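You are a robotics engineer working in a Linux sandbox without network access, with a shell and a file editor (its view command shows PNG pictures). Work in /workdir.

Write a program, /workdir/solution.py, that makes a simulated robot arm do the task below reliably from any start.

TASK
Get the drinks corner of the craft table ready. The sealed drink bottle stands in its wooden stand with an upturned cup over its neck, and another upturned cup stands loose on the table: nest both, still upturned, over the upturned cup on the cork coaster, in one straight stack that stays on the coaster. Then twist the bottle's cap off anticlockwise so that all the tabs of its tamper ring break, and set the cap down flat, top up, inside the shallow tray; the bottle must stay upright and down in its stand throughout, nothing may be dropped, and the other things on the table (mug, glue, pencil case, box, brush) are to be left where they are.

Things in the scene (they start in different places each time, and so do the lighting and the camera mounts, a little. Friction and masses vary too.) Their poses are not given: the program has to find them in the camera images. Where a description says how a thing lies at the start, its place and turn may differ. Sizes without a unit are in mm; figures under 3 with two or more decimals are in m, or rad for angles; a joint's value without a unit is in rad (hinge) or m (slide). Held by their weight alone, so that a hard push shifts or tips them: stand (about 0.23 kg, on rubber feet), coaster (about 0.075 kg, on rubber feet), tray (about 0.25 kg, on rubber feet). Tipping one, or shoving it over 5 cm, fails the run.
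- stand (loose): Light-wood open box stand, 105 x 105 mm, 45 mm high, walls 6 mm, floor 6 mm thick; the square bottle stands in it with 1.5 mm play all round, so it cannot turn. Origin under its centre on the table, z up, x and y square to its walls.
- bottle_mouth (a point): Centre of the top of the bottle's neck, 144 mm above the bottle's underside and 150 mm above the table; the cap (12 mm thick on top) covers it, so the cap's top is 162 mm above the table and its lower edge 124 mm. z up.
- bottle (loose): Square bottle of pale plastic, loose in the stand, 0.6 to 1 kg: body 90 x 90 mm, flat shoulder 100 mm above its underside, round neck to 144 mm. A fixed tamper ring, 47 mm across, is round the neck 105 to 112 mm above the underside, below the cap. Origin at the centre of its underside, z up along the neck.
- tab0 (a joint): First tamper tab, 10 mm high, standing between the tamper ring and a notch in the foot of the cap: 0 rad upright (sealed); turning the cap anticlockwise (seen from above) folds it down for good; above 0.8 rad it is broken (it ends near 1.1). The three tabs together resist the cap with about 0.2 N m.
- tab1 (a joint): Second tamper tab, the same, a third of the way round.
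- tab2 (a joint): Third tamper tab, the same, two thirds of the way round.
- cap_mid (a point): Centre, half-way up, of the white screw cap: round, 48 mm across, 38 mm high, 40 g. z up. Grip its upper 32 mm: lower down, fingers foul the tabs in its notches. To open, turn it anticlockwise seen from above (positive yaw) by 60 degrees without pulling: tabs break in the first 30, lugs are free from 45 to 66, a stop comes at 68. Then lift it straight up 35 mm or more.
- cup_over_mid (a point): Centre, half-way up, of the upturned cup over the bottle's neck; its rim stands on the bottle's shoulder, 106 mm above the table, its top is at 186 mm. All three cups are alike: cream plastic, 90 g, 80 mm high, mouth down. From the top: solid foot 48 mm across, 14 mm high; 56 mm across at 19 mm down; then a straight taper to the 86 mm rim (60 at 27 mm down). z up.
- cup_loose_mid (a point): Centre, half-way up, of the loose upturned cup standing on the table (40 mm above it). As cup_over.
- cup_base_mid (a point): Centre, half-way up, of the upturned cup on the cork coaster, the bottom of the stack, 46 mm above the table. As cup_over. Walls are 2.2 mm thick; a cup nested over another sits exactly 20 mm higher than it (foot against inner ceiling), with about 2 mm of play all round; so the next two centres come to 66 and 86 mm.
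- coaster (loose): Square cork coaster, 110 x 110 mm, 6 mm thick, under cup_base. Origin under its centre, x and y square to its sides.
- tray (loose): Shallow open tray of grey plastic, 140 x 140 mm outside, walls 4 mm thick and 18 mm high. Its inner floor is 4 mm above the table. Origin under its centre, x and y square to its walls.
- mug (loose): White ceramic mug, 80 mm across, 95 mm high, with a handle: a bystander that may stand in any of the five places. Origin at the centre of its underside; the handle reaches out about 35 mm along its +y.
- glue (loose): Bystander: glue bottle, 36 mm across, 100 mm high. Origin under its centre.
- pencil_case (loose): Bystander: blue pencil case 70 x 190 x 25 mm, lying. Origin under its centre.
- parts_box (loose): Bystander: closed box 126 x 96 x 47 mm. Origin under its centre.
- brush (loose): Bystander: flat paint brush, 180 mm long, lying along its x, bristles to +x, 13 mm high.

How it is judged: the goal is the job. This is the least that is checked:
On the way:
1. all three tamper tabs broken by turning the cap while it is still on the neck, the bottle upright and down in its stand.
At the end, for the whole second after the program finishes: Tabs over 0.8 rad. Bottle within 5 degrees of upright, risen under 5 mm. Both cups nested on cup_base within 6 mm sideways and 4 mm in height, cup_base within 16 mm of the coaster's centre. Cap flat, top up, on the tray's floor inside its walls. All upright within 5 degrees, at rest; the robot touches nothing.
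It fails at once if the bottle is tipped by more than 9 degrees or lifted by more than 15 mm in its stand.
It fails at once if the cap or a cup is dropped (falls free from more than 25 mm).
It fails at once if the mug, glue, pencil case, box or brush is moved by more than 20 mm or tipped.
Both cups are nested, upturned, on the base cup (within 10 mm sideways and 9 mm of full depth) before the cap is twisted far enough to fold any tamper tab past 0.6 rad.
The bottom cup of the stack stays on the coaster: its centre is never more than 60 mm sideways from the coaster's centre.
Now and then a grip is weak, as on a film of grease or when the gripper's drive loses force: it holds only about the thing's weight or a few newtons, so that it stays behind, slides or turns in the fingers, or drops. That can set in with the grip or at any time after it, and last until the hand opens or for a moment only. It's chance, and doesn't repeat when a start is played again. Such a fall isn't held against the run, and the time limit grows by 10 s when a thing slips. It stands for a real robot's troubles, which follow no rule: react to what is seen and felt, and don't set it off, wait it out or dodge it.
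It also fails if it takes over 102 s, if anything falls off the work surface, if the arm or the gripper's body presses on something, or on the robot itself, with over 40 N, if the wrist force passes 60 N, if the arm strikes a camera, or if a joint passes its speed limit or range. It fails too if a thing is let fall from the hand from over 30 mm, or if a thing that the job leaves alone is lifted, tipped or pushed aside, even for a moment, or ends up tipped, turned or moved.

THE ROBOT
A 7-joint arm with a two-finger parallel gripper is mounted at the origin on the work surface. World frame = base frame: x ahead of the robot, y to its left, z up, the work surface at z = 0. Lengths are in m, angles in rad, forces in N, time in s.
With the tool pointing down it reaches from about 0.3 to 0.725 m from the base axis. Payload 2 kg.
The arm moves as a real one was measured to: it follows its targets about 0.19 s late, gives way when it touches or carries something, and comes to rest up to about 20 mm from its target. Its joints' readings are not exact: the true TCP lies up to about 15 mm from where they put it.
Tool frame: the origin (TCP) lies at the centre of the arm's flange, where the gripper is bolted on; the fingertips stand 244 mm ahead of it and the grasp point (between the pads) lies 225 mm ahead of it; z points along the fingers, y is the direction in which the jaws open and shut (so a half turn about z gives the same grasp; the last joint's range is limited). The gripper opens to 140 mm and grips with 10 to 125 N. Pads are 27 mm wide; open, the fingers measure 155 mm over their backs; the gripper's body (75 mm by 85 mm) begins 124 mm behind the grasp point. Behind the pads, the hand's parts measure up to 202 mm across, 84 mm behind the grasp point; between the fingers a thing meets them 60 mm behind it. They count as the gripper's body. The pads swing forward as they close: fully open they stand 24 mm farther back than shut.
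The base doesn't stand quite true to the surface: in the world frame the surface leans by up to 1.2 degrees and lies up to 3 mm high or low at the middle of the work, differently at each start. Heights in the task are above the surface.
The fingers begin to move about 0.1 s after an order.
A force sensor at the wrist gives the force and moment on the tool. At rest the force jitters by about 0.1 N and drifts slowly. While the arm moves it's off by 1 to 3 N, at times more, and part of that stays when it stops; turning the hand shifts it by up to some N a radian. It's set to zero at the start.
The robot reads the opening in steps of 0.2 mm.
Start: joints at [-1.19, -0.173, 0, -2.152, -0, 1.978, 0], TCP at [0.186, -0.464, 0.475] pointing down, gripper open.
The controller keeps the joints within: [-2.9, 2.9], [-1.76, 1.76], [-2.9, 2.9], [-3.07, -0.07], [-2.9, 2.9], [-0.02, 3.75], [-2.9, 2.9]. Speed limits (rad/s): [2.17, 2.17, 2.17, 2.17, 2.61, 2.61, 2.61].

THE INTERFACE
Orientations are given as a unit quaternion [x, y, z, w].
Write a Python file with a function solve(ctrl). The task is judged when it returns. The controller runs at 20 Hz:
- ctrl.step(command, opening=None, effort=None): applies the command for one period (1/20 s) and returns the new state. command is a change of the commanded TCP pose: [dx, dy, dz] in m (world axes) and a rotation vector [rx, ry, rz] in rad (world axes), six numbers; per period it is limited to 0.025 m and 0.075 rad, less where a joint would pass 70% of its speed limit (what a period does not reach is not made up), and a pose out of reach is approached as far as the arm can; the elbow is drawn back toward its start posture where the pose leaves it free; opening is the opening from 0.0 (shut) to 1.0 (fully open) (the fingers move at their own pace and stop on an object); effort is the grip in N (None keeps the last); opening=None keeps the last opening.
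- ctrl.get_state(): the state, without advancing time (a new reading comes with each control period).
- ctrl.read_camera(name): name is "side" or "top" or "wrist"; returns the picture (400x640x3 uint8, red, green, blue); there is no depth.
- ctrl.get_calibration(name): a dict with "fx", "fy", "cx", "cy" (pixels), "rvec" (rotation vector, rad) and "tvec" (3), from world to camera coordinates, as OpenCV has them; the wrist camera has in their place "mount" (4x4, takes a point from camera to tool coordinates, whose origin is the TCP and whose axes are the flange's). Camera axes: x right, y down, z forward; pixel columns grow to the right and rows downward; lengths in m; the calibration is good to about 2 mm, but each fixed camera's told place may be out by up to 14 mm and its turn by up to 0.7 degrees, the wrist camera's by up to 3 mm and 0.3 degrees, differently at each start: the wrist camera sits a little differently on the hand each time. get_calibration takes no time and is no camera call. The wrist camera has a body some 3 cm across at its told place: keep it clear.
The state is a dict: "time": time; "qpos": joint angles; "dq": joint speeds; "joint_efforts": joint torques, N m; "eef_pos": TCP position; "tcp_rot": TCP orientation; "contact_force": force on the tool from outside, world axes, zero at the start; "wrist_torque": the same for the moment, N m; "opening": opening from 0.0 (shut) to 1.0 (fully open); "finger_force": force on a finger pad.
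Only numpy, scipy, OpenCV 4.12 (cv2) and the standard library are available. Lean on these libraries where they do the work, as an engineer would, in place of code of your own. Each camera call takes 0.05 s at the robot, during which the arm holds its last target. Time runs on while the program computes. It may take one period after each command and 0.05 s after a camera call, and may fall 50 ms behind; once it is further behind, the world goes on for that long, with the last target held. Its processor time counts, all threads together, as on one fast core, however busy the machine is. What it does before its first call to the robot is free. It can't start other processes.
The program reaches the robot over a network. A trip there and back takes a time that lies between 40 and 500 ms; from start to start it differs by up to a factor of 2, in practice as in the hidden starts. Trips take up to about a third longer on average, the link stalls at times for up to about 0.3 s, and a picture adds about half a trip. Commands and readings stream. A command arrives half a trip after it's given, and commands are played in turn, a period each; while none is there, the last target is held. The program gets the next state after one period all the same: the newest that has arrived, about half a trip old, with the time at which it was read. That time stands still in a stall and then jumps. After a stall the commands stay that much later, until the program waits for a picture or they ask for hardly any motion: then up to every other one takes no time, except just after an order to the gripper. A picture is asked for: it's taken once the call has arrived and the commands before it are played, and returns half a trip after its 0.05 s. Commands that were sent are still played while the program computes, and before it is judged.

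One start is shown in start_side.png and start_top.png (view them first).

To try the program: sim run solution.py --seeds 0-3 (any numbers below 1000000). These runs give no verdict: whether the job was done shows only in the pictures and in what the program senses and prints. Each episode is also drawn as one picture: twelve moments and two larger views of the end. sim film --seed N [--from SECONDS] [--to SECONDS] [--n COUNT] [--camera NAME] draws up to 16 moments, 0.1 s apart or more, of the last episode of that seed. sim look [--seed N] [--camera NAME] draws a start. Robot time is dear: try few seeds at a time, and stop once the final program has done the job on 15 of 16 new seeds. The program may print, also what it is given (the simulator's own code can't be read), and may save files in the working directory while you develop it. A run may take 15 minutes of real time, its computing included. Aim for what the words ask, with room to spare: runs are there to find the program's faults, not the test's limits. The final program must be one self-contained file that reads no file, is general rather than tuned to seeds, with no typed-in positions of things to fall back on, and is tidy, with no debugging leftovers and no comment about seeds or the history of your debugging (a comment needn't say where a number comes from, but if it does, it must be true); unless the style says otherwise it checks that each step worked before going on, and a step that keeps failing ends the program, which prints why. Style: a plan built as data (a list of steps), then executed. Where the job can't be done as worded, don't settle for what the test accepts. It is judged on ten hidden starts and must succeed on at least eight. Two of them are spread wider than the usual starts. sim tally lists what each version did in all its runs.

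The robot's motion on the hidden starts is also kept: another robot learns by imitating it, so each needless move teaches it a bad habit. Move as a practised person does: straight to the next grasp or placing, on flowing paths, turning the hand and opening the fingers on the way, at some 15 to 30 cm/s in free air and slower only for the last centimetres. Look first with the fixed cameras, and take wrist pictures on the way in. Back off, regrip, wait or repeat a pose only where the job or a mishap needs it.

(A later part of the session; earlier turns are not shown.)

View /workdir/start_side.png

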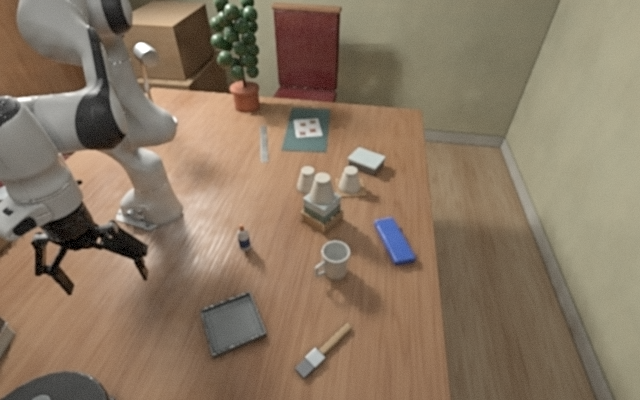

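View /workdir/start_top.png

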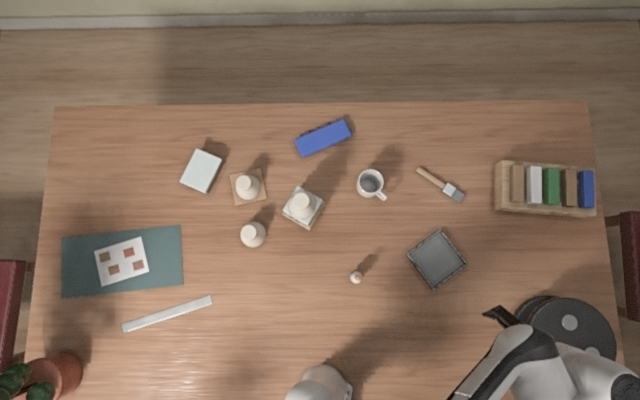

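```bash
cd /workdir && cat dev/p1_head.py dev/p2_top.py && cat dev/t5.py
```

```bash
cd /workdir && cat dev/p3_wrist.py dev/p4_arm.py
```

```bash
cd /workdir && cat dev/p5_job.py; cat dev/dev.py dev/run.sh dev/build.sh
```

```text
"""Nest two cups on the coaster's cup, then uncap the bottle and set the cap in the tray.

The top camera gives the layout, a wrist picture on the way in gives each grasp and
placing its last millimetres, and touch ends each placing. The job is the list PLAN.
Units are m, rad, N and s. A thing's position is the centre of its top face.
"""
from collections import Counter, deque
from dataclasses import dataclass, field
from typing import Callable

import cv2
import numpy as np
from scipy.spatial import ConvexHull
from scipy.spatial.transform import Rotation

cv2.setNumThreads(1)

UP = np.array([0.0, 0.0, 1.0])
LEVEL = np.array([1.0, 1.0, 0.0])

# The things. A profile lists the circles of a round thing: (radius, depth below its top).
CUP_HEIGHT, CAP_HEIGHT, NEST_RISE = 0.080, 0.038, 0.020
CUP_PROFILE = ((0.024, 0.0), (0.028, 0.019), (0.043, CUP_HEIGHT))
CAP_PROFILE = ((0.024, 0.0), (0.024, CAP_HEIGHT))
BOTTLE_SIDE, COASTER_SIDE, TRAY_SIDE = 0.090, 0.110, 0.140
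COASTER_TOP, SHOULDER_TOP, NECK_TOP, CAP_TOP = 0.006, 0.106, 0.150, 0.162
TRAY_FLOOR, TRAY_TOP, MUG_TOP, GLUE_TOP = 0.004, 0.018, 0.095, 0.100

# The hand. Cups and cap are all gripped where they are 48 mm across.
FULL_GAP, OPEN_GAP, GRIP_GAP = 0.140, 0.082, 0.048
PAD_HALF_WIDTH, PAD_THICKNESS = 0.0135, 0.0075


class Failure(Exception):
    """A step did not work; the message says why."""


def unit(vector):
    return vector / np.maximum(np.linalg.norm(vector, axis=-1, keepdims=True), 1e-12)


def level_distance(a, b):
    return np.linalg.norm((a - b)[..., :2], axis=-1)


def heading(yaw):
    return np.array([np.cos(yaw), np.sin(yaw), 0.0])


def wrapped(angle):
    return (angle + np.pi) % (2 * np.pi) - np.pi


def fingertip_reach(gap):
    """Flange-to-fingertip distance: the pads swing on an arc, from 244 mm shut to 220 mm open."""
    return 0.1441 + np.sqrt(0.1 ** 2 - (gap / 2 - 0.0049) ** 2)


GRIP_REACH = fingertip_reach(GRIP_GAP)


# ---------------------------------------------------------------- geometry

@dataclass
class Pose:
    """Where a thing is: the centre of its top face and the turn of its axes."""
    top: np.ndarray
    turn: Rotation = field(default_factory=Rotation.identity)

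    @property
    def axis(self):
        return self.turn.apply(UP)

    def carry(self, points):
        return points @ self.turn.as_matrix().T + self.top

    def raised(self, height):
        return Pose(self.top + height * self.axis, self.turn)

    def nudged(self, change):
        return Pose(self.top + change[:3], Rotation.from_rotvec(change[3:]) * self.turn)


@dataclass
class Camera:
    """Pinhole camera; `axes` and `place` give its pose in the frame the points are in."""
    focal: np.ndarray
    centre: np.ndarray
    axes: np.ndarray
    place: np.ndarray

    @classmethod
    def from_calibration(cls, cal):
        """A fixed camera comes in the world frame, the wrist camera in the tool frame."""
        lens = np.array([cal["fx"], cal["fy"]]), np.array([cal["cx"], cal["cy"]])
        if "mount" in cal:
            mount = np.asarray(cal["mount"], float)
            return cls(*lens, mount[:3, :3], mount[:3, 3])
        axes = Rotation.from_rotvec(np.ravel(cal["rvec"])).as_matrix().T
        return cls(*lens, axes, -axes @ np.ravel(cal["tvec"]))

    def moved(self, turn, shift):
        return Camera(self.focal, self.centre, turn.as_matrix() @ self.axes, turn.apply(self.place) + shift)

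    def project(self, points):
        local = (points - self.place) @ self.axes
        return local[..., :2] / local[..., 2:] * self.focal + self.centre


def circle(radius, count):
    """Points of a circle and their outward normals, in the plane z = 0."""
    angle = np.arange(count) * 2 * np.pi / count
    normals = np.column_stack([np.cos(angle), np.sin(angle), np.zeros(count)])
    return radius * normals, normals


def square(side, yaw, along):
    """Points of a square, at the fractions `along` (-1 to 1) of each side, and their normals."""
    angle = yaw + np.repeat(np.arange(4), len(along)) * np.pi / 2
    normals = np.column_stack([np.cos(angle), np.sin(angle), np.zeros(len(angle))])
    return side / 2 * (normals + np.tile(along, 4)[:, None] * np.cross(UP, normals)), normals


def rings(profile):
    """Points on the circles of a round thing."""
    return np.vstack([circle(radius, 72)[0] - depth * UP for radius, depth in profile])


# ---------------------------------------------------------------- layout from the top camera

def between(cue, low, high, softness):
    return np.clip(np.minimum(cue - low, high - cue) / softness + 1, 0, 1)


class Overhead:
    """The top picture as maps over the table, for any chosen height.

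    Three cues, all zero on bare table: brightness, paleness (1 for grey and white) and
    greenness, which tells cork from wood. The last two hardly change in shadow.
    """
    CELL, MARGIN = 0.003, 40
    CORNER, SHAPE = np.array([0.15, -0.60, 0.0]), (240, 400)

    def __init__(self, image, camera):
        self.camera = camera
        red, green, blue = cv2.split(np.log(cv2.GaussianBlur(image.astype(np.float32), (0, 0), 0.7) + 4))
        self.cues = cv2.merge([(red + green + blue) / 3, blue - red,
                               cv2.GaussianBlur(green - (red + blue) / 2, (0, 0), 0.8)])
        table = np.array([np.median(cue[20:-30:3, 50:-50:3]) for cue in self.maps(0.0)])
        self.cues = ((self.cues - table) / (1, -table[1], 0.04)).astype(np.float32)
        self.unclaimed = np.ones(self.SHAPE, np.float32)

    def points(self, cells, height):
        return self.CORNER + np.insert(np.multiply(cells, self.CELL), 2, height, axis=-1)

    def maps(self, height):
        cells = np.float32([[0, 0], [0, 100], [100, 0], [100, 100]])
        pixels = self.camera.project(self.points(cells[:, ::-1], height)).astype(np.float32)
        return cv2.split(cv2.warpPerspective(self.cues, cv2.getPerspectiveTransform(pixels, cells),
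                                             self.SHAPE[::-1], borderMode=cv2.BORDER_REPLICATE))

    def edge(self, cue, shape, full, gap=0.005):
        """For each cell: the share of the shape, centred there, where `cue` steps up inward by `full`."""
        padded = np.pad(cue, self.MARGIN, "edge")

        def at(offset):
            row, column = np.rint(offset[:2] / self.CELL).astype(int) + self.MARGIN
            return padded[row:row + self.SHAPE[0], column:column + self.SHAPE[1]]
        steps = [np.clip(at(point - gap * out) - at(point + gap * out), -full, full)
                 for point, out in zip(*shape)]
        return np.maximum(sum(steps) / (full * len(steps)), 0)

    def square_edge(self, cue, side, full, gap=0.007):
        """As `edge`, for a square at its best turn; returns the scores and the turns."""
        yaws = np.arange(15) * np.pi / 30
        scores = np.array([self.edge(cue, square(side, yaw, [-0.8, -0.6, 0.6, 0.8]), full, gap)
                           for yaw in yaws])
        return scores.max(axis=0), yaws[scores.argmax(axis=0)]

    def filled(self, cue, radius):
        size = 2 * int(radius / self.CELL) + 1
        disc = cv2.getStructuringElement(cv2.MORPH_ELLIPSE, (size, size)).astype(np.float32)
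        return cv2.filter2D(cue, -1, disc / disc.sum())

    def cup_foot(self, height):
        bright, pale, _ = self.maps(height)
        cream = between(pale, 0.45, 0.85, 0.2) * between(bright, 0.1, 2, 0.2)
        score = (1 + self.edge(bright, circle(0.024, 16), 0.08, 0.004)) / 2 * self.filled(cream, 0.018)
        return cv2.dilate(score, np.ones((3, 3)))

    def claim(self, name, score, room, least=0.3):
        """The best unclaimed cell; later claims keep `room` away from it."""
        score = cv2.GaussianBlur(score, (0, 0), 1) * self.unclaimed
        row, column = map(int, np.unravel_index(score.argmax(), score.shape))
        if score[row, column] < least:
            raise Failure(f"the top camera does not show the {name}")
        cv2.circle(self.unclaimed, (column, row), int(room / self.CELL), 0, -1)
        return row, column

    def find_things(self):
        """Poses of the things that matter, good to some centimetres."""
        found = {}

        bright, pale, _ = self.maps(0.012)
        score, yaws = self.square_edge(pale, TRAY_SIDE, 0.5)
        grey = between(pale, 0.75, 1.25, 0.2) * between(bright, -1, 0.3, 0.2)
        cell = self.claim("tray", score * self.filled(grey, 0.06), 0.085)
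        found["tray"] = Pose(self.points(cell, TRAY_TOP), Rotation.from_rotvec(yaws[cell] * UP))

        bright, pale, _ = self.maps(MUG_TOP)
        lip = self.edge(pale, circle(0.040, 16), 0.3) + self.edge(-bright, circle(0.031, 16), 0.15)
        cell = self.claim("mug", lip / 2 * self.filled(between(pale, 0.75, 1.25, 0.2), 0.03), 0.06)
        found["mug"] = Pose(self.points(cell, MUG_TOP))

        score, yaws = self.square_edge(between(self.maps(SHOULDER_TOP)[1], 0.7, 1.4, 0.35), BOTTLE_SIDE, 0.5)
        cell = self.claim("bottle", score * self.cup_foot(SHOULDER_TOP + CUP_HEIGHT), 0.08)
        for name, height in (("bottle", SHOULDER_TOP), ("neck", NECK_TOP), ("cap", CAP_TOP),
                             ("cup_over", SHOULDER_TOP + CUP_HEIGHT)):
            found[name] = Pose(self.points(cell, height), Rotation.from_rotvec(yaws[cell] * UP))

        # Of the two other cups, the coaster's has a square of cork with a dark line round it.
        bright, pale, green = self.maps(COASTER_TOP / 2)
        score = self.edge(pale, circle(0.043, 16), 0.15) * self.cup_foot(CUP_HEIGHT + COASTER_TOP / 2)
        line = cv2.morphologyEx(bright + pale, cv2.MORPH_BLACKHAT, np.ones((5, 5)))
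        cork = cv2.dilate(self.square_edge(green, COASTER_SIDE, 0.35)[0]
                          + self.square_edge(line, COASTER_SIDE + 0.012, 0.08, 0.005)[0], np.ones((5, 5)))
        loose, base = sorted((self.claim("cups", score, 0.07) for _ in range(2)), key=lambda cell: cork[cell])
        found["cup_loose"] = Pose(self.points(loose, CUP_HEIGHT))
        found["stack"] = Pose(self.points(base, COASTER_TOP + CUP_HEIGHT))

        pale = self.maps(0.06)[1]
        body = self.edge(pale, circle(0.018, 16), 0.3, 0.007)
        nozzle = self.edge(-self.maps(0.09)[2], circle(0.008, 8), 0.6, 0.006)
        alone = self.filled(between(pale, -1, 0.4, 0.2), 0.035)
        found["glue"] = Pose(self.points(self.claim("glue", (body + nozzle) / 2 * alone, 0.03, 0.2), GLUE_TOP))
        return found

    def bare_spots(self, room):
        """Points of the table with nothing within `room` of them."""
        _, pale, green = self.maps(0.0)
        bare = (pale < 0.4) & (np.abs(green) < 0.6)
        clearance = cv2.distanceTransform(bare.astype(np.uint8), cv2.DIST_L2, 5) * self.CELL
        return self.points(3 * np.argwhere(clearance[::3, ::3] > room), 0.0)

import pickle
exec(open('solution.py').read())
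from multiprocessing import Pool
V={'dark':lambda f:f*.6,'bright':lambda f:f*1.3,'warm':lambda f:f*[1.06,1,.92],'cool':lambda f:f*[.94,1,1.07],'green':lambda f:f*[1,1.05,1],'gam':lambda f:255*(f/255)**1.3,'gam2':lambda f:255*(f/255)**.75,'ramp':lambda f:f*np.linspace(.65,1.25,640)[None,:,None],'vwarm':lambda f:f*[1.1,1,.86]}
def one(s):
    d=pickle.load(open(f'data/s{s}.pkl','rb')); cam=Camera.from_calibration(d['top_cal']); o=Overhead(d['top'],cam); ref=o.find_things(); out=[]
    def at(k,z): 
        i,j=np.rint((ref[k].top-o.CORNER)[:2]/o.CELL).astype(int); return np.round([np.median(m[i-4:i+5,j-4:j+5]) for m in o.maps(z)[:2]],2)
    for k,f in V.items():
        try:
            r=Overhead(np.clip(f(d['top'].astype(float)),0,255).astype('u1'),cam).find_things(); bad=[n for n in ref if np.linalg.norm(ref[n].top-r[n].top)>.012]
            if bad: out.append((k,bad))
        except Failure as e: out.append((k,str(e)[27:]))
    return s,at('tray',.004),at('cup_loose',.08),out
with Pool(4) as p:
    for r in p.map(one,range(20)): print(*r)
```

```text

# ---------------------------------------------------------------- outlines in wrist pictures
# An outline is a function of (camera, pose) that gives edge points and their tangents,
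# both in the thing's own frame.

def inset(pixels, others):
    """How far each pixel lies inside the convex hull of `others` (negative outside)."""
    hull = cv2.convexHull(others.astype(np.float32))
    return np.array([cv2.pointPolygonTest(hull, (u, v), True) for u, v in pixels.tolist()])


def round_outline(profile):
    """Outline of a round thing: its silhouette, and its top edge where that stands clear."""
    points = rings(profile)
    tangents = unit(np.cross(UP, points))
    on_top = points[:, 2] == 0

    def outline(camera, pose):
        pixels = camera.project(pose.carry(points))
        depth = inset(pixels, pixels)
        keep = (depth < 0.2) | (on_top & (depth > 3))
        return points[keep], tangents[keep]
    return outline


def stack_outline(cups):
    """Outline of nested cups: the top one's, and the rims of those under it."""
    radius, depth = CUP_PROFILE[-1]
    return round_outline(CUP_PROFILE + tuple((radius, depth + n * NEST_RISE) for n in range(1, cups)))


cup_outline, cap_outline = stack_outline(1), round_outline(CAP_PROFILE)


def capped_bottle_outline(camera, pose):
    """The cap's top edge, faint against the bottle, together with the bottle's shoulder."""
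    cap, tangents = cap_outline(camera, pose)
    on_top = cap[:, 2] == 0
    shoulder, normals = square(BOTTLE_SIDE, 0, np.linspace(-0.9, 0.9, 18))
    shoulder += (SHOULDER_TOP - CAP_TOP) * UP
    clear = inset(camera.project(pose.carry(shoulder)), camera.project(pose.carry(cap))) < -3
    return (np.vstack([cap[on_top], shoulder[clear]]),
            np.vstack([tangents[on_top], np.cross(UP, normals[clear])]))


def tray_outline(camera, pose):
    points, normals = square(TRAY_SIDE, 0, np.linspace(-0.9, 0.9, 24))
    return points, np.cross(UP, normals)


def pad_outline(camera, pose):
    """Edges of the two fully open pads, in the tool frame."""
    points, tangents = [], []
    tip, half = fingertip_reach(FULL_GAP), PAD_HALF_WIDTH
    face, back = FULL_GAP / 2, FULL_GAP / 2 + PAD_THICKNESS
    edges = (((-half, face + 0.0015, tip), (-half, face + 0.005, tip)),
             ((-half + 0.002, face, tip), (half - 0.005, face, tip)),
             ((-half, back, tip - 0.005), (-half, back, tip - 0.045)))
    for side in (1, -1):
        for start, end in np.array(edges) * (1, side, 1):
            points.append(np.linspace(start, end, 10))
            tangents.append(np.tile(unit(end - start), (10, 1)))
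    return np.vstack(points), np.vstack(tangents)


class View:
    """A picture with its camera, in which outlines are searched for and fitted."""

    def __init__(self, image, camera):
        self.camera = camera
        smooth = cv2.GaussianBlur(image.astype(np.float32), (0, 0), 0.8)
        red, green, blue = cv2.split(smooth)
        # Colour counts for more than brightness, which wood grain and shadows disturb.
        self.colour = cv2.merge([(red + green + blue) / 3, 1.5 * (blue - 0.65 * red),
                                 3 * (green - (red + blue) / 2)])
        self.hidden = np.ones(image.shape[:2], np.uint8)
        self.hidden[4:-4, 4:-4] = 0

    def hide(self, points):
        """Ignore what lies behind the convex body with these corners."""
        hull = cv2.convexHull(np.rint(self.camera.project(points)).astype(np.int32))
        cv2.fillConvexPoly(self.hidden, hull, 1)
        cv2.polylines(self.hidden, [hull], True, 1, 5)

    def shows(self, pixels):
        return cv2.remap(self.hidden, pixels.astype(np.float32), None, cv2.INTER_NEAREST,
                         borderMode=cv2.BORDER_REPLICATE) == 0

    def contrast(self, pixels, across):
        """Difference in colour between the two sides of each pixel."""
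        one, other = (cv2.remap(self.colour, (pixels + side).astype(np.float32), None, cv2.INTER_LINEAR,
                                borderMode=cv2.BORDER_REPLICATE) for side in (across, -across))
        return np.linalg.norm(one - other, axis=2)

    def trace(self, points, tangents, pose):
        """Pixels of outline points and the outline's normals there."""
        pixels = self.camera.project(pose.carry(points))
        along = unit(self.camera.project(pose.carry(points + 1e-4 * tangents)) - pixels)
        return pixels, along[:, ::-1] * (1, -1)

    def search(self, outline, pose, radius, step=0.002):
        """The pose, shifted level by up to `radius`, whose outline lies best on edges."""
        points, tangents = (part[::2] for part in outline(self.camera, pose))
        _, normals = self.trace(points, tangents, pose)
        grid = np.mgrid[-radius:radius:step, -radius:radius:step, 0:1].reshape(3, -1).T
        grid = grid[np.linalg.norm(grid, axis=1) <= radius]
        pixels = self.camera.project(pose.carry(points) + grid[:, None])
        contrast = self.contrast(pixels, 2 * normals)
        shown = self.shows(pixels)
        score = (np.tanh(contrast / 30) * shown).sum(axis=1) / (shown.sum(axis=1) + 0.25 * len(points))
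        return Pose(pose.top + grid[score.argmax()], pose.turn)

    def fit(self, outline, pose, spread):
        """Pull the outline onto the picture's edges.

        `spread` is how far the pose may be out (x, y, z and three turns). Returns the
        pose and its quality: the share of the outline in view that found an edge.
        """
        spread = np.asarray(spread, float)
        total = np.zeros(6)
        for reach in (5, 3.5, 2.5, 2, 2):
            points, tangents = outline(self.camera, pose)
            pixels, normals = self.trace(points, tangents, pose)
            shown = self.shows(pixels[None])[0]
            if shown.sum() < 12:
                return pose, 0.0
            points, pixels, normals = points[shown], pixels[shown], normals[shown]
            offsets = np.arange(-reach, reach + 0.01, 0.125)
            probes = pixels[:, None] + offsets[:, None] * normals[:, None]
            contrast = self.contrast(probes, 0.75 * normals[:, None])
            best = (contrast * (1 - 0.15 * (offsets / reach) ** 2)).argmax(axis=1)
            miss, strength = offsets[best], contrast.max(axis=1)
            trust = np.tanh(strength / 15) * (np.abs(miss) < reach - 0.1)
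            slopes = np.column_stack([
                ((self.camera.project(pose.nudged(1e-5 * e).carry(points)) - pixels) * normals).sum(axis=1)
                for e in np.eye(6)]) * spread / 1e-5
            change = np.zeros(6)
            for _ in range(6):
                weights = trust / (1 + ((miss - slopes @ change) / (0.25 * reach)) ** 2)
                change = np.linalg.solve(slopes.T * weights @ slopes + np.eye(6),
                                         slopes.T @ (weights * miss) - total)
            total += change
            pose = pose.nudged(change * spread)
        on_edge = (np.abs(miss - slopes @ change) < 1) & (strength > 5)
        return pose, on_edge.sum() / max(len(on_edge), 40)

    def best_fit(self, outline, starts, spread):
        """As `fit`, trying one start after another until the fit is clearly good."""
        fits = []
        for start in starts:
            fits.append(self.fit(outline, start, spread))
            if fits[-1][1] > 0.8:
                break
        return max(fits, key=lambda fit: fit[1])


def calibrate_on_pads(image, camera):
    """Correct the wrist camera's place in the tool frame from where it sees the open pads."""
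    view = View(image, camera)
    pose = view.search(pad_outline, Pose(np.zeros(3)), 0.007, 0.001)
    pose, quality = view.fit(pad_outline, pose, [0.003] * 6)
    if quality < 0.5:
        print("The pads do not show clearly; the wrist camera is used as told.")
        return camera
    back = pose.turn.inv()
    return camera.moved(back, -back.apply(pose.top))


# ---------------------------------------------------------------- the arm

PERIOD = 0.05
# Modified Denavit-Hartenberg rows (a, d, alpha), the last one ending at the flange.
LINKS = ((0, 0.333, 0), (0, 0, -np.pi / 2), (0, 0.316, np.pi / 2), (0.0825, 0, np.pi / 2),
         (-0.0825, 0.384, -np.pi / 2), (0, 0, np.pi / 2), (0.088, 0.107, np.pi / 2))
# Approximate model of the arm's compliance, friction and sag, used for feed-forward.
JOINT_STIFFNESS = np.diag([40.0, 30, 50, 25, 35, 25, 10])
TOOL_STIFFNESS = np.diag([750.0, 750, 750, 15, 15, 15])
JOINT_DAMPING = np.diag([3.0, 5.5, 3, 6, 5.5, 2.6, 1.6])
TOOL_DAMPING = np.diag([65.0, 65, 65, 1.6, 1.6, 1.6])
JOINT_FRICTION = np.array([1.0, 0.8, 0.9, 1.1, 0.6, 0.48, 0.48])
LOAD_FRICTION = np.array([0, 0.017, 0, 0, 0, 0, 0])  # further friction per unit of joint torque
SAG_FORCE = 4.6
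ELBOW_RETURN = 0.04  # how hard the controller draws the elbow back, per period
EVEN_LAG = 0.1  # the lag that is left, alike in all directions, so that paths keep their shape

EASING = np.hanning(11)[1:-1] / np.hanning(11).sum()
TURN_SPEED = 0.9
BUMP_FORCE = 22.0


def jacobian(joints):
    frame, axes, origins = np.eye(4), [], []
    for (a, d, alpha), angle in zip(LINKS, joints):
        ca, sa, c, s = np.cos(alpha), np.sin(alpha), np.cos(angle), np.sin(angle)
        frame = frame @ np.array([[c, -s, 0, a], [s * ca, c * ca, -sa, -d * sa],
                                  [s * sa, c * sa, ca, d * ca], [0, 0, 0, 1]])
        axes.append(frame[:3, 2])
        origins.append(frame[:3, 3])
    return np.vstack([np.cross(axes, frame[:3, 3] - np.array(origins)).T, np.transpose(axes)])


def pointing_down(yaw, axis):
    """Tool orientation with the fingers against `axis` and tool x turned to `yaw`."""
    return Rotation.from_rotvec(np.cross(UP, axis)) * Rotation.from_euler("xz", [np.pi, yaw])


class Arm:
    """Steers the point midway between the fingertips along smooth paths.

    A setting is the row (x, y, z, yaw, up axis). The `aim` runs along straight legs; the
    `goal` is its moving average, which rounds corners, starts and stops. The target sent
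    is the goal, plus a lead that overcomes the joints' friction, plus a learnt trim.
    """

    def __init__(self, ctrl):
        self.ctrl = ctrl
        self.state = ctrl.get_state()
        self.aim = self.goal = self.expected = np.r_[self.point, self.yaw, UP]
        self.aims = deque([self.aim] * len(EASING), maxlen=len(EASING))
        self.in_flight = deque([self.goal] * 6, maxlen=6)
        self.sent = self.wanted = self.state["eef_pos"], self.turn
        self.sliding = np.zeros(7)
        self.trim = np.zeros(6)
        self.loads = deque([self.load], maxlen=5)
        self.order = None, None

    @property
    def turn(self):
        return Rotation.from_quat(self.state["tcp_rot"])

    @property
    def point(self):
        return self.state["eef_pos"] + self.turn.apply(GRIP_REACH * UP)

    @property
    def yaw(self):
        x, y, _ = self.turn.apply([1, 0, 0])
        return np.arctan2(y, x)

    @property
    def gap(self):
        return self.state["opening"] * FULL_GAP

    @property
    def load(self):
        """Upward force on the tool, and moment about the vertical."""
        return np.array([self.state["contact_force"][2], self.state["wrist_torque"][2]])

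    def steady_load(self):
        return np.mean(self.loads, axis=0)

    def fingers(self, gap, effort=None):
        """Order for the gripper, sent with the next period's command."""
        self.order = gap / FULL_GAP, effort

    def _expect(self):
        """Advance a lag model of where the readings should be by now; returns its velocity."""
        self.in_flight.append(self.goal)
        change = 0.4 * (self.in_flight[0] - self.expected)
        self.expected = self.expected + change
        return change[:3] / PERIOD

    def _learn_trim(self, velocity):
        """Integrate the error across the path, and only in motion: along the path it is
        mostly lag, and at rest it is stiction, against which the trim would wind up."""
        speed, along = np.linalg.norm(velocity), unit(velocity)
        shift = self.expected[:3] - self.point
        shift -= along * (shift @ along)
        tilt = (pointing_down(self.yaw, self.goal[4:]) * self.turn.inv()).as_rotvec()
        gain = 0.5 * PERIOD * min(1, speed / 0.03) / (1 + (speed / 0.2) ** 2)
        self.trim += gain * np.r_[np.clip(shift, -0.005, 0.005), np.clip(tilt[:2], -0.03, 0.03), 0]

    def _lead(self, place, turn):
        """How far the target must lead the flange's wanted pose for the arm to be there."""
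        joints = self.state["qpos"]
        jac = jacobian(joints)
        inverse = np.linalg.pinv(jac)
        motion = inverse @ np.r_[place - self.wanted[0], (turn * self.wanted[1].inv()).as_rotvec()]
        motion -= ELBOW_RETURN * joints[2] * (np.eye(7) - inverse @ jac)[:, 2]
        self.wanted = place, turn
        self.sliding = np.clip(self.sliding + motion / 0.0015, -1, 1)
        stiffness = JOINT_STIFFNESS + jac.T @ TOOL_STIFFNESS @ jac
        damping = JOINT_DAMPING + jac.T @ TOOL_DAMPING @ jac - EVEN_LAG * stiffness
        friction = JOINT_FRICTION + LOAD_FRICTION * np.abs(self.state["joint_efforts"])
        torque = friction * self.sliding + damping @ np.clip(motion / PERIOD, -1.5, 1.5) + SAG_FORCE * jac[2]
        return jac @ np.linalg.solve(stiffness, torque)

    def tick(self):
        """One control period."""
        self.aims.append(self.aim)
        self.goal = EASING @ np.array(self.aims)
        self._learn_trim(self._expect())
        turn = pointing_down(self.goal[3], self.goal[4:])
        lead = self._lead(self.goal[:3] - turn.apply(GRIP_REACH * UP), turn)
        turn = Rotation.from_rotvec(self.trim[3:]) * turn
        place = self.goal[:3] + self.trim[:3] - turn.apply(GRIP_REACH * UP) + lead[:3]
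        turn = Rotation.from_rotvec(lead[3:]) * turn
        shift, spin = place - self.sent[0], (turn * self.sent[1].inv()).as_rotvec()
        shift *= 0.024 / max(0.024, np.linalg.norm(shift))
        spin *= 0.070 / max(0.070, np.linalg.norm(spin))
        self.sent = self.sent[0] + shift, Rotation.from_rotvec(spin) * self.sent[1]
        self.state = self.ctrl.step(np.r_[shift, spin], *self.order)
        self.order = None, None
        self.loads.append(self.load)

    def follow(self, legs, yaw=None, axis=None, until=None):
        """Run through `legs`, pairs of (point, speed), turning to `yaw` and `axis` on the way.
        Returns True, still moving, as soon as `until()` holds."""
        points = np.array([self.aim[:3]] + [point for point, _ in legs])
        first = self.aim[3:]
        last = np.r_[first[0] if yaw is None else yaw, first[1:] if axis is None else axis]
        spans = np.linalg.norm(np.diff(points, axis=0), axis=1) / [speed for _, speed in legs] + 1e-4
        spans *= max(1, abs(last[0] - first[0]) / TURN_SPEED / spans.sum())
        times = np.r_[0, np.cumsum(spans)]
        knots = np.hstack([points, first + np.outer(times / times[-1], last - first)])
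        for moment in np.arange(1, np.ceil(times[-1] / PERIOD) + len(EASING) - 1) * PERIOD:
            self.aim = np.array([np.interp(moment, times, column) for column in knots.T])
            self.tick()
            if until and until():
                return True
            if np.linalg.norm(self.state["contact_force"]) > BUMP_FORCE:
                self.halt(self.point + 0.01 * unit(self.state["contact_force"]))
                self.wait(0.6)
                raise Failure("the hand bumped into something")
        return False

    def halt(self, point=None):
        """Stop at once, at `point` or else where the commands have got to."""
        self.aim = self.goal = self.goal if point is None else np.r_[point, self.goal[3:]]
        self.aims.extend([self.aim] * len(EASING))

    def wait(self, seconds, until=None):
        """Hold the aim for at most `seconds`. Returns True as soon as `until()` holds."""
        for _ in range(round(seconds / PERIOD)):
            self.tick()
            if until and until():
                return True
        return False

    def settle(self, tolerance, seconds):
        """Let the arm catch up with its aim. A gross miss goes into the trim: it comes
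        from commands that were cut short at a limit of speed or reach."""
        def arrived():
            return np.linalg.norm(self.point - self.aim[:3]) < tolerance
        if arrived() or self.wait(seconds, arrived):
            return
        miss = self.aim[:3] - self.point
        if np.linalg.norm(miss) > 0.008 and not self.wait(0.4, arrived):
            self.trim[:3] += np.clip(self.aim[:3] - self.point, -0.03, 0.03)
            self.wait(0.6, arrived)

    def picture(self, name):
        """A picture, and the flange's pose at about the time it was taken."""
        before = self.state
        image = self.ctrl.read_camera(name)
        self.state = after = self.ctrl.get_state()
        for _ in range(round((after["time"] - before["time"]) / PERIOD)):
            self._expect()
        weights = np.array([0.15, 0.85])
        return image, Pose(weights @ [before["eef_pos"], after["eef_pos"]],
                           Rotation.from_quat([before["tcp_rot"], after["tcp_rot"]]).mean(weights))
```

```text

# ---------------------------------------------------------------- the scene and ways through it

CRUISE, RISE, NEAR, CREEP = 0.25, 0.18, 0.13, 0.03
RADIUS = {"tray": 0.095, "mug": 0.07, "glue": 0.02, "bottle": 0.064, "neck": 0.024, "cap": 0.024,
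          "cup_over": 0.043, "cup_loose": 0.043, "stack": 0.043}
# The open hand as discs: (radius, how far the disc hangs below the fingertips).
HAND_DISCS = ((OPEN_GAP / 2 + 0.01, 0.0), (OPEN_GAP / 2 + 0.04, -0.055))


class Scene:
    """Where the things are, in the frame of the arm's own readings."""

    def __init__(self, overhead):
        self.things = overhead.find_things()
        self.spots = overhead.bare_spots(0.07)
        self.surveyed = {name: pose.top for name, pose in self.things.items()}
        self.fixes = []
        self.lean = Rotation.identity()

    def error_at(self, point):
        """What to add to a surveyed point, judging by the things seen from close by."""
        if not self.fixes:
            return np.zeros(3)
        places, errors = np.array(self.fixes).transpose(1, 0, 2)
        return np.average(errors, axis=0, weights=1 / (level_distance(places, point) ** 2 + 0.03 ** 2))

    def note(self, name, pose):
        """Record a sighting. The first one also gives the table's lean."""
        if not self.fixes:
            self.lean = Rotation.from_rotvec(np.cross(UP, pose.axis))
            self.things = {other: Pose(old.top, self.lean * old.turn) for other, old in self.things.items()}
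        self.things[name] = pose
        if name in self.surveyed:
            self.fixes.append((pose.top, pose.top - self.surveyed.pop(name)))
            for other, top in self.surveyed.items():
                self.things[other] = Pose(top + self.error_at(top), self.things[other].turn)

    def table_under(self, point):
        return Pose(np.r_[point[:2], self.error_at(point)[2]], self.lean)

    def free_spot(self, point):
        """The nearest place on the table where a thing can be put down and picked up again."""
        spots = self.spots + self.error_at(point)
        cost = level_distance(spots, point) + (np.abs(level_distance(spots, 0) - 0.53) > 0.17)
        for name, pose in self.things.items():
            cost += level_distance(spots, pose.top) < RADIUS[name] + 0.07
        return self.table_under(spots[cost.argmin()] if len(spots) else point)

    def clear_yaw(self, point, present, bias=0.0):
        """A turn of the hand that is easy to get to and keeps the fingers at `point` clear."""
        yaws = np.arctan2(point[1], point[0]) + bias + np.linspace(-1.6, 1.6, 65)
        cost = 0.8 * np.abs(yaws - present) + 0.6 * (yaws - yaws.mean()) ** 2
        for name, pose in self.things.items():
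            x, y, height = pose.top - point
            if np.hypot(x, y) < 0.03:
                continue
            for half_span, hang in HAND_DISCS:
                if height + hang > -0.012:
                    along = np.abs(x * np.cos(yaws) + y * np.sin(yaws)) - 0.02
                    across = np.abs(y * np.cos(yaws) - x * np.sin(yaws)) - half_span
                    room = np.hypot(np.maximum(along, 0), np.maximum(across, 0)) - RADIUS[name]
                    cost += 100 * np.maximum(0.025 - room, 0)
        return yaws[cost.argmin()]

    def route(self, start, end, discs, rise=0.0):
        """Legs from `start` to `end` or just above it: a string pulled taut over all that
        the `discs` would otherwise meet, after going straight up by at least `rise`."""
        length, forward = level_distance(start, end), unit((end - start) * LEVEL)
        marks = [(0, start[2] + rise), (length, end[2]), (-1e-4, -1), (length + 1e-4, -1)]
        for name, pose in self.things.items():
            along = (pose.top - start) @ forward
            aside = level_distance(pose.top, start + along * forward)
            for radius, hang in discs:
                chord = np.sqrt(max((RADIUS[name] + radius + 0.015) ** 2 - aside ** 2, 0))
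                if chord > 0 and -chord < along < length + chord:
                    marks += [(np.clip(along + side, 0, length), pose.top[2] + hang + 0.025)
                              for side in (-chord, chord)]
        corners = sorted(marks[index] for index in ConvexHull(marks).vertices if marks[index][1] > -1)
        points = [start] + [start * LEVEL + distance * forward + height * UP for distance, height in corners]
        return [(b, CRUISE if level_distance(a, b) > 0.01 else RISE) for a, b in zip(points, points[1:])]


# ---------------------------------------------------------------- the job

@dataclass(frozen=True)
class Kind:
    """A kind of thing to be carried; the fingertips go `depth` below its top."""
    profile: tuple
    outline: Callable
    height: float
    depth: float
    effort: float

    @property
    def hang(self):
        return self.height - self.depth

    @property
    def discs(self):
        return HAND_DISCS + ((self.profile[-1][0], self.hang),)


CUP = Kind(CUP_PROFILE, cup_outline, CUP_HEIGHT, depth=0.0095, effort=40)
CAP = Kind(CAP_PROFILE, cap_outline, CAP_HEIGHT, depth=0.024, effort=60)
KINDS = {"cup_loose": CUP, "cup_over": CUP, "cap": CAP}

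GOOD_FIT, SURE_FIT = 0.55, 0.75
TOUCH_FORCE, LOCKED_FORCE = 3.0, 4.0
TAB_TORQUE, STOP_TORQUE = 0.1, 0.6
CAP_TURN, TAB_TURN = np.radians(59), np.radians(24)
FURTHER_TURN = np.radians(18)  # less than the range of turns over which the lugs are free


class Job:
    """The steps of the plan. Each checks its own result and raises Failure if that is wrong."""

    def __init__(self, ctrl):
        self.ctrl, self.arm = ctrl, Arm(ctrl)
        self.scene = self.wrist = None
        self.held = None  # name of the thing in the hand
        self.source = None  # its pose when it was gripped
        self.free_load = None  # the wrist's reading just before that
        self.between_fingers = False  # whether it was let go just where it was gripped
        self.missing = {}  # things lost sight of, and where to look for them
        self.searches = 0
        self.placed = set()
        self.stacked = 1
        self.turn_left = CAP_TURN

    # ---- seeing and feeling

    def look(self):
        """A wrist picture with the fingers masked, and the pose of the point between their tips."""
        gap_before = self.arm.gap
        image, flange = self.arm.picture("wrist")
        view = View(image, self.wrist.moved(flange.turn, flange.top))
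        inner, outer = sorted((gap_before / 2, self.arm.gap / 2))
        tip = fingertip_reach(2 * inner)
        pad = (inner, outer + PAD_THICKNESS), (tip - 0.07, tip)
        link = (inner + 0.005, outer + 0.04), (tip - 0.12, tip - 0.06)
        for side in (1, -1):
            for ys, zs in (pad, link):
                view.hide(flange.carry(np.array([(x, side * y, z) for x in (-PAD_HALF_WIDTH, PAD_HALF_WIDTH)
                                                 for y in ys for z in zs])))
        return view, Pose(flange.raised(GRIP_REACH).top, flange.turn * Rotation.from_euler("x", np.pi))

    def sight(self, view, outline, guess, radius, height_spread=0.012, least=GOOD_FIT):
        """The pose of a thing within `radius` of the guess, or None if it does not show."""
        start = view.search(outline, guess, radius, max(0.002, radius / 70))
        if radius > 0.07:
            start = view.search(outline, start, 0.02)
        lean, height_slack = (0.003, 0.02) if self.scene.fixes else (0.03, 0.04)
        pose, quality = view.best_fit(outline, (start, guess), [0.01, 0.01, height_spread, lean, lean, 0.08])
        return pose if quality > least and abs(pose.top[2] - guess.top[2]) < height_slack else None

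    def on_bottle(self, pose):
        return level_distance(pose.top, self.scene.things["neck"].top) < 0.025

    def outline_of(self, name):
        capped = name == "cap" and self.on_bottle(self.scene.things[name])
        return capped_bottle_outline if capped else KINDS[name].outline

    def empty(self):
        return self.arm.gap < GRIP_GAP - 0.008

    def weak(self):
        return self.empty() or self.arm.state["finger_force"] < 0.45 * KINDS[self.held].effort

    def arrived(self, name, view):
        """Whether the picture shows the thing where it belongs; if so, that is recorded."""
        things = self.scene.things
        if name == "cap":
            tray = things["tray"]
            pose = self.sight(view, cap_outline, tray.raised(TRAY_FLOOR + CAP_HEIGHT - TRAY_TOP), 0.06)
            if pose is None or np.abs(tray.turn.inv().apply(pose.top - tray.top)[:2]).max() > 0.044:
                return False
            things["cap"] = pose
        else:
            wanted = things["stack"].raised(NEST_RISE)
            pose = self.sight(view, stack_outline(self.stacked + 1), wanted, 0.012)
            if pose is None or abs(pose.top[2] - wanted.top[2]) > NEST_RISE / 2:
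                return False
            things["stack"] = pose
            self.stacked += 1
            things.pop(name, None)
        self.placed.add(name)
        return True

    # ---- mishaps

    def let_go(self, pose=None):
        """Open the hand. The thing is left at `pose`, or else has to be looked for."""
        name, self.held = self.held, None
        self.arm.fingers(OPEN_GAP)
        self.scene.things[name] = pose or self.source
        if pose is None:
            self.missing[name] = self.arm.point

    def save_slipping(self):
        """The grip has gone weak: get the thing down by the shortest way before it falls."""
        arm, kind = self.arm, KINDS[self.held]
        arm.halt()
        start, home = arm.aim[:3], self.source.raised(-kind.depth).top
        off_neck = self.held == "cap" and self.on_bottle(self.source) and start[2] > home[2] + 0.022
        if level_distance(start, home) < 0.012 and not off_neck:
            rest, legs = self.source, [(home, NEAR)]
        else:
            rest = self.scene.free_spot(start).raised(kind.height)
            end = rest.raised(-kind.depth).top
            legs = self.scene.route(start, end + 0.03 * UP, kind.discs)
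            legs += [(end + 0.01 * UP, RISE), (end - 0.01 * UP, CREEP)]

        def down():
            return arm.load[0] - self.free_load[0] > TOUCH_FORCE

        def over():
            return self.empty() or down() or not self.weak()
        if self.empty() or arm.follow(legs, until=over) or arm.wait(0.25, over):
            arm.halt(np.r_[arm.goal[:2], arm.point[2]] if down() else None)
        if not self.weak():
            raise Failure("the grip went weak for a moment")
        if self.empty():
            self.let_go(rest if rest is self.source else None)
            raise Failure("it slipped out of the fingers")
        self.let_go(rest)
        self.between_fingers = rest is self.source and np.linalg.norm(arm.point - home) < 0.005
        raise Failure("the grip went weak, so it was put down")

    def find(self, name):
        """Look from high up, each time from another side, for a thing that went astray."""
        arm, scene, kind = self.arm, self.scene, KINDS[name]
        table = scene.table_under(self.missing[name])
        viewpoint = table.top + 0.06 * heading(arm.aim[3] + 1.3 * self.searches) + 0.25 * UP
        viewpoint[:2] *= min(1, 0.70 / level_distance(viewpoint, 0))
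        self.searches += 1
        arm.fingers(OPEN_GAP)
        arm.follow(scene.route(arm.aim[:3], viewpoint, HAND_DISCS, rise=0.03))
        arm.settle(0.008, 0.6)
        view, _ = self.look()
        if name in scene.surveyed or not self.arrived(name, view):
            pose, last = None, scene.things[name]
            if level_distance(last.top, table.top) < 0.05:
                least = GOOD_FIT if name in scene.surveyed else SURE_FIT
                pose = self.sight(view, self.outline_of(name), last, 0.06, least=least)
            if pose is None:
                for other, where in scene.things.items():
                    if other not in (name, "tray"):
                        height = where.top[2] - table.top[2]
                        view.hide(where.carry(rings([(RADIUS[other], 0), (RADIUS[other], height)])))
                pose = self.sight(view, kind.outline, table.raised(kind.height), 0.22, least=SURE_FIT)
            if pose is None:
                raise Failure("it is not to be seen standing upright near where it was lost")
            scene.note(name, pose)
        del self.missing[name]
        self.searches = 0

    # ---- parts of steps

    def reach_round(self, name):
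        """Bring the open fingers down round a thing, taking a picture of it on the way in."""
        arm, scene, kind = self.arm, self.scene, KINDS[name]
        guess = scene.things[name]
        if level_distance(arm.aim[:3], guess.top) < 0.015 and arm.aim[2] < guess.top[2] + 0.09:
            arm.wait(1.0, lambda: arm.gap > OPEN_GAP - 0.005)
        else:
            bias = -self.turn_left / 2 if name == "cap" else 0
            yaw = scene.clear_yaw(guess.raised(-kind.depth).top, arm.aim[3], bias)
            hover = guess.top + (0.035 if scene.fixes else 0.05) * UP
            arm.follow(scene.route(arm.aim[:3], hover, HAND_DISCS), yaw)
        arm.settle(0.010, 0.6)
        pose = self.sight(self.look()[0], self.outline_of(name), guess, 0.04 if scene.fixes else 0.06)
        if pose is None:
            self.missing[name] = guess.top
            raise Failure("the wrist camera does not show it")
        scene.note(name, pose)
        above = pose.raised(0.012).top
        legs = [(above, NEAR)] if arm.aim[2] > above[2] else []
        arm.follow(legs + [(pose.raised(-kind.depth).top, 0.08)], axis=pose.axis)
        arm.settle(0.004, 0.4)

    def carry_to(self, hover, yaw, rise):
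        """Carry the held thing to `hover` and take a picture there.
        Returns the view and the offset from the fingertips to the thing's top."""
        arm, kind = self.arm, KINDS[self.held]

        def in_trouble():
            to_go = level_distance(arm.goal[:3], hover)
            nearly_there = to_go < min(0.08, level_distance(arm.goal[:3], self.source.top))
            return self.empty() or (self.weak() and not nearly_there)
        rise = max(0, self.source.top[2] - kind.depth + rise - arm.aim[2])
        if level_distance(arm.aim[:3], self.source.top) > 0.02:
            rise = 0
        if arm.follow(self.scene.route(arm.aim[:3], hover, kind.discs, rise), yaw, until=in_trouble):
            self.save_slipping()
        arm.settle(0.010, 0.6)
        view, hand = self.look()
        if self.empty():
            self.let_go()
            raise Failure("it slipped out of the fingers")
        depths = [hand.raised(share * kind.depth) for share in (1, 0.6, 0.2)]  # it may have slid
        pose, quality = view.best_fit(kind.outline, depths, [0.004, 0.004, 0.004, 0.02, 0.02, 0])
        pose = pose if quality > GOOD_FIT else depths[0]
        view.hide(pose.carry(rings(kind.profile)))
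        return view, pose.top - hand.top

    def set_down(self, support, legs, end):
        """Lower the held thing through `legs` until it is felt to rest on `support` with the
< truncated lines 309-1318 >
...est is self.source else None)
            raise Failure("it slipped out of the fingers")
        self.let_go(rest)
        self.between_fingers = rest is self.source and np.linalg.norm(arm.point - home) < 0.005
        raise Failure("the grip went weak, so it was put down")

    def find(self, name):
        """Look from high up, each time from another side, for a thing that went astray."""
        arm, scene, kind = self.arm, self.scene, KINDS[name]
        table = scene.table_under(self.missing[name])
        viewpoint = table.top + 0.06 * heading(arm.aim[3] + 1.3 * self.searches) + 0.25 * UP
        viewpoint[:2] *= min(1, 0.70 / level_distance(viewpoint, 0))
        self.searches += 1
        arm.fingers(OPEN_GAP)
        arm.follow(scene.route(arm.aim[:3], viewpoint, HAND_DISCS, rise=0.03))
        arm.settle(0.008, 0.6)
        view, _ = self.look()
        if name in scene.surveyed or not self.arrived(name, view):
            pose, last = None, scene.things[name]
            if level_distance(last.top, table.top) < 0.05:
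                least = GOOD_FIT if name in scene.surveyed else SURE_FIT
                pose = self.sight(view, self.outline_of(name), last, 0.06, least=least)
            if pose is None:
                for other, where in scene.things.items():
                    if other not in (name, "tray"):
                        height = where.top[2] - table.top[2]
                        view.hide(where.carry(rings([(RADIUS[other], 0), (RADIUS[other], height)])))
                pose = self.sight(view, kind.outline, table.raised(kind.height), 0.22, least=SURE_FIT)
            if pose is None:
                raise Failure("it is not to be seen standing upright near where it was lost")
            scene.note(name, pose)
        del self.missing[name]
        self.searches = 0

    # ---- parts of steps

    def reach_round(self, name):
        """Bring the open fingers down round a thing, taking a picture of it on the way in."""
        arm, scene, kind = self.arm, self.scene, KINDS[name]
        guess = scene.things[name]
        if level_distance(arm.aim[:3], guess.top) < 0.015 and arm.aim[2] < guess.top[2] + 0.09:
            arm.wait(1.0, lambda: arm.gap > OPEN_GAP - 0.005)
        else:
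            bias = -self.turn_left / 2 if name == "cap" else 0
            yaw = scene.clear_yaw(guess.raised(-kind.depth).top, arm.aim[3], bias)
            hover = guess.top + (0.035 if scene.fixes else 0.05) * UP
            arm.follow(scene.route(arm.aim[:3], hover, HAND_DISCS), yaw)
        arm.settle(0.010, 0.6)
        pose = self.sight(self.look()[0], self.outline_of(name), guess, 0.04 if scene.fixes else 0.06)
        if pose is None:
            self.missing[name] = guess.top
            raise Failure("the wrist camera does not show it")
        scene.note(name, pose)
        above = pose.raised(0.012).top
        legs = [(above, NEAR)] if arm.aim[2] > above[2] else []
        arm.follow(legs + [(pose.raised(-kind.depth).top, 0.08)], axis=pose.axis)
        arm.settle(0.004, 0.4)

    def carry_to(self, hover, yaw, rise):
        """Carry the held thing to `hover` and take a picture there.
        Returns the view and the offset from the fingertips to the thing's top."""
        arm, kind = self.arm, KINDS[self.held]

        def in_trouble():
            to_go = level_distance(arm.goal[:3], hover)
            nearly_there = to_go < min(0.08, level_distance(arm.goal[:3], self.source.top))
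            return self.empty() or (self.weak() and not nearly_there)
        rise = max(0, self.source.top[2] - kind.depth + rise - arm.aim[2])
        if level_distance(arm.aim[:3], self.source.top) > 0.02:
            rise = 0
        if arm.follow(self.scene.route(arm.aim[:3], hover, kind.discs, rise), yaw, until=in_trouble):
            self.save_slipping()
        arm.settle(0.010, 0.6)
        view, hand = self.look()
        if self.empty():
            self.let_go()
            raise Failure("it slipped out of the fingers")
        depths = [hand.raised(share * kind.depth) for share in (1, 0.6, 0.2)]  # it may have slid
        pose, quality = view.best_fit(kind.outline, depths, [0.004, 0.004, 0.004, 0.02, 0.02, 0])
        pose = pose if quality > GOOD_FIT else depths[0]
        view.hide(pose.carry(rings(kind.profile)))
        return view, pose.top - hand.top

    def set_down(self, support, legs, end):
        """Lower the held thing through `legs` until it is felt to rest on `support` with the
        fingertips near `end`; let go, and see that it is in its place."""
        arm, name, things = self.arm, self.held, self.scene.things
        free, axis = arm.steady_load()[0], things[support].axis

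        def early():
            return arm.point[2] > end[2] + 0.016

        def touching():
            return arm.load[0] - free > (1.6 if early() else 1) * TOUCH_FORCE

        legs = legs + [(end + 0.010 * axis, NEAR), (end - 0.025 * axis, CREEP)]
        stopped = arm.follow(legs, axis=axis, until=lambda: self.empty() or touching())
        arm.halt(np.r_[arm.goal[:2], arm.point[2]])
        if not self.empty():
            if not stopped:
                raise Failure("it met nothing to rest on")
            if early():
                raise Failure("it met something on the way down")
            # The support's height is taken half-way between what was seen and what is felt.
            things[support] = things[support].raised((arm.point[2] - end[2]) / 2)
        self.let_go()
        arm.wait(0.15)
        if not self.arrived(name, self.look()[0]):
            raise Failure("it is not seen in its place")
        del self.missing[name]

    def twist(self):
        """Turn the cap by what is left to turn, keeping count of how far it has come along."""
        arm, start = self.arm, self.arm.yaw
        sealed, torques = self.turn_left > CAP_TURN - TAB_TURN / 2, []

        def turned():
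            return wrapped(arm.yaw - start)

        def in_trouble():
            torques.append(self.free_load[1] - arm.load[1])
            no_bite = sealed and turned() > TAB_TURN and max(torques) < TAB_TORQUE
            return self.weak() or no_bite or torques[-1] > STOP_TORQUE
        if not arm.follow([(arm.aim[:3], CREEP)], arm.aim[3] + self.turn_left, until=in_trouble):
            self.turn_left = 0
            return
        arm.halt()
        if torques[-1] > STOP_TORQUE:
            arm.follow([(arm.aim[:3], CREEP)], arm.aim[3] + wrapped(arm.yaw - arm.aim[3]) - np.radians(12))
            self.turn_left = 0
            return
        # The tabs hold the cap back against a weak grip; past them it may well come along.
        if max(torques) > TAB_TORQUE or not sealed:
            past_tabs = CAP_TURN - self.turn_left + turned() > TAB_TURN
            self.turn_left = max(0, self.turn_left - (wrapped(arm.aim[3] - start) if past_tabs else turned()))
        self.let_go(self.source)
        self.between_fingers = True
        raise Failure("the fingers slipped on the cap")

    # ---- steps

    def survey(self, _):
        top = Camera.from_calibration(self.ctrl.get_calibration("top"))
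        self.scene = Scene(Overhead(self.arm.picture("top")[0], top))
        wrist = Camera.from_calibration(self.ctrl.get_calibration("wrist"))
        self.wrist = calibrate_on_pads(self.arm.picture("wrist")[0], wrist)

    def grip(self, name):
        arm, kind = self.arm, KINDS[name]
        if name in self.missing:
            self.find(name)
            if name in self.placed:
                return
        arm.fingers(OPEN_GAP)
        if self.between_fingers:
            arm.wait(1.0, lambda: arm.gap > GRIP_GAP + 0.008)
        else:
            self.reach_round(name)
        self.between_fingers = False
        self.free_load = arm.steady_load()
        self.held, self.source = name, self.scene.things.pop(name)
        arm.fingers(0, kind.effort)
        arm.wait(1.0, lambda: self.empty() or arm.state["finger_force"] > 0.7 * kind.effort)
        if self.weak() or arm.gap > GRIP_GAP + 0.004:
            self.let_go(self.source)
            raise Failure(f"the fingers did not close firmly on it (gap {1000 * arm.gap:.0f} mm)")

    def nest(self, name):
        arm, scene = self.arm, self.scene
        stack = scene.things["stack"]
        yaw = scene.clear_yaw(stack.raised(NEST_RISE - CUP.depth).top, arm.aim[3])
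        # The held cup hides what is straight below it, so the picture is taken a little short
        # of the stack, where that shows on the camera's side; the more so if it is still unseen.
        unseen = "stack" in scene.surveyed
        back_x, back_y, _ = self.source.top - stack.top
        aside = heading(yaw + np.clip(wrapped(np.arctan2(back_y, back_x) - yaw), -1.0, 1.0))
        hover = stack.top + (CUP.hang + 0.03) * UP + (0.05 if unseen else 0.025) * aside
        view, offset = self.carry_to(hover, yaw, rise=0.07)
        stack = self.sight(view, stack_outline(self.stacked), stack, 0.035 if unseen else 0.012, 0.003)
        if stack is None:
            raise Failure("the wrist camera does not show the stack")
        scene.note("stack", stack)

        entry = stack.raised(CUP_HEIGHT + 0.012).top - offset
        if arm.aim[2] > entry[2] + 0.04:
            entry[2] = arm.aim[2] - 0.02  # held high by a tall neighbour: get clear of it first
        self.set_down("stack", [(entry, RISE)], stack.raised(NEST_RISE).top - offset)

    def unscrew(self, _):
        arm = self.arm
        if not self.on_bottle(self.source):
            return
        if self.turn_left:
            self.twist()
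        seat, height = arm.aim[:3], arm.point[2]

        def locked():
            return self.free_load[0] - arm.load[0] > LOCKED_FORCE

        def risen():
            return arm.point[2] > height + 0.005
        arm.follow([(seat + 0.04 * arm.aim[4:], 0.04)], until=lambda: self.weak() or locked() or risen())
        if self.weak():
            self.save_slipping()
        if locked() or not risen():
            arm.halt()
            arm.follow([(seat, NEAR)])
            self.turn_left = FURTHER_TURN
            raise Failure("the cap still holds on to the bottle")

    def set_in_tray(self, _):
        scene = self.scene
        to_fingertips = TRAY_FLOOR - TRAY_TOP + CAP.hang
        end = scene.things["tray"].raised(to_fingertips).top
        view, offset = self.carry_to(end + 0.06 * UP, scene.clear_yaw(end, self.arm.aim[3]), rise=0.065)
        tray = self.sight(view, tray_outline, scene.things["tray"], 0.04)
        if tray is None:
            raise Failure("the wrist camera does not show the tray")
        scene.note("tray", tray)
        self.set_down("tray", [], tray.raised(to_fingertips + CAP.depth).top - offset)

    def draw_back(self, _):
        self.arm.follow([(self.arm.aim[:3] + 0.08 * UP, RISE)])
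        self.arm.settle(0.010, 0.6)


@dataclass(frozen=True)
class Step:
    title: str
    action: Callable
    thing: str = None


PLAN = [
    Step("look over the table", Job.survey),
    Step("grip the loose cup", Job.grip, "cup_loose"),
    Step("nest the loose cup", Job.nest, "cup_loose"),
    Step("grip the bottle's cup", Job.grip, "cup_over"),
    Step("nest the bottle's cup", Job.nest, "cup_over"),
    Step("grip the cap", Job.grip, "cap"),
    Step("twist the cap off", Job.unscrew, "cap"),
    Step("set the cap in the tray", Job.set_in_tray, "cap"),
    Step("draw back", Job.draw_back),
]
MOST_FAILURES = 4


def solve(ctrl):
    """Run the plan. A failed step is tried again, from the grip if its thing is out of the hand."""
    job, failures, index = Job(ctrl), Counter(), 0
    while index < len(PLAN):
        step = PLAN[index]
        try:
            if step.thing not in job.placed:
                step.action(job, step.thing)
            index += 1
        except Failure as failure:
            failures[step] += 1
            print(f"{job.arm.state['time']:.1f} s, {step.title}: {failure}.")
            if failures[step] > MOST_FAILURES:
                print(f"Stopping: '{step.title}' failed {failures[step]} times.")
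                return
            if step.thing and not job.held:
                index = [other.thing for other in PLAN].index(step.thing)
    print(f"Done after {job.arm.state['time']:.1f} s.")
import numpy as np, pickle
class Rec:
    def __init__(s,c): s.c=c; s.log=[]; s.pics=[]; s.cal={n:c.get_calibration(n) for n in ('top','side','wrist')}; s.notes=[]
    def step(s,cmd,opening=None,effort=None):
        st=s.c.step(cmd,opening,effort); s.log.append((np.array(cmd),opening,effort,st)); return st
    def get_state(s): return s.c.get_state()
    def get_calibration(s,n): return s.c.get_calibration(n)
    def read_camera(s,n):
        a=s.c.get_state(); im=s.c.read_camera(n); s.pics.append((len(s.log),n,a,s.c.get_state(),im)); return im
    def save(s,path): pickle.dump(dict(log=s.log,pics=s.pics,cal=s.cal,notes=s.notes,fits=s.fits),open(path,'wb'))
_solve=solve; _tick=Arm.tick; _fit=View.fit; _sight=Job.sight; _sd=Job.set_down; _halt=Arm.halt; _ct=Job.carry_to
def tick(self):
    _tick(self); g=self.goal; self.ctrl.notes.append((g[:3],g[3],g[4:],self.expected.copy(),self.trim.copy(),self.sliding.copy(),self.sent))
Arm.tick=tick
LAST={}
def fit(self,o,p,s):
    r=_fit(self,o,p,s); LAST['fit']=r; LAST.setdefault('all',[]).append(r); pts=o(self.camera,r[0])[0]; uv=self.camera.project(r[0].carry(pts)); LAST['rec'].fits.append((len(LAST['rec'].pics)-1,uv,self.shows(uv[None])[0],r[1])); return r
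View.fit=fit
def sight(self,view,o,g,rad,*a,**k):
    LAST['all']=[]; r=_sight(self,view,o,g,rad,*a,**k); p,q=max(LAST['all'],key=lambda f:f[1]); nm={cup_outline:'cup',cap_outline:'cap'}.get(o,o.__name__[:6])
    print('  #%d %s'%(len(self.ctrl.log),nm),(p.top-g.top)*1e3,'q %.2f n %d'%(q,LAST['rec'].fits[-1][2].sum()),'' if r else 'NONE'); return r
Job.sight=sight
def ct(self,*a,**k):
    v,o=_ct(self,*a,**k); print('  in hand',o*1e3,'q %.2f'%LAST['fit'][1]); return v,o
Job.carry_to=ct
def sd(self,su,legs,end):
    LAST['end']=end; _sd(self,su,legs,end)
Job.set_down=sd
def halt(self,p=None):
    if 'end' in LAST: print('  touch',(self.point-LAST.pop('end'))*1e3)
    _halt(self,p)
Arm.halt=halt
WRAP=Rec
def solve(ctrl):
    np.set_printoptions(precision=1,suppress=True,linewidth=200,floatmode='fixed')
    r=LAST['rec']=WRAP(ctrl); r.fits=[]
    try: _solve(r); r.read_camera('top')
    finally: key='%.5f'%r.cal['top']['tvec'][1]; r.save('/workdir/data/new_%s.pkl'%key); print('KEY',key)
cd /workdir; bash dev/build.sh
sim run ${2:-dev/dev.py} --seeds $1 > data/out.txt
awk '/^seed [0-9]+:/{s=$2; sub(":","",s)} /KEY/{system("mv data/new_" $2 ".pkl data/r" s ".pkl")}' data/out.txt
grep -v KEY data/out.txt; cat data/out.txt >> data/all.txt
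cd /workdir; cat dev/p1_head.py dev/p2_top.py dev/p3_wrist.py dev/p4_arm.py dev/p5_job.py > solution.py
cat solution.py dev/rec.py dev/hooks.py > dev/dev.py
```

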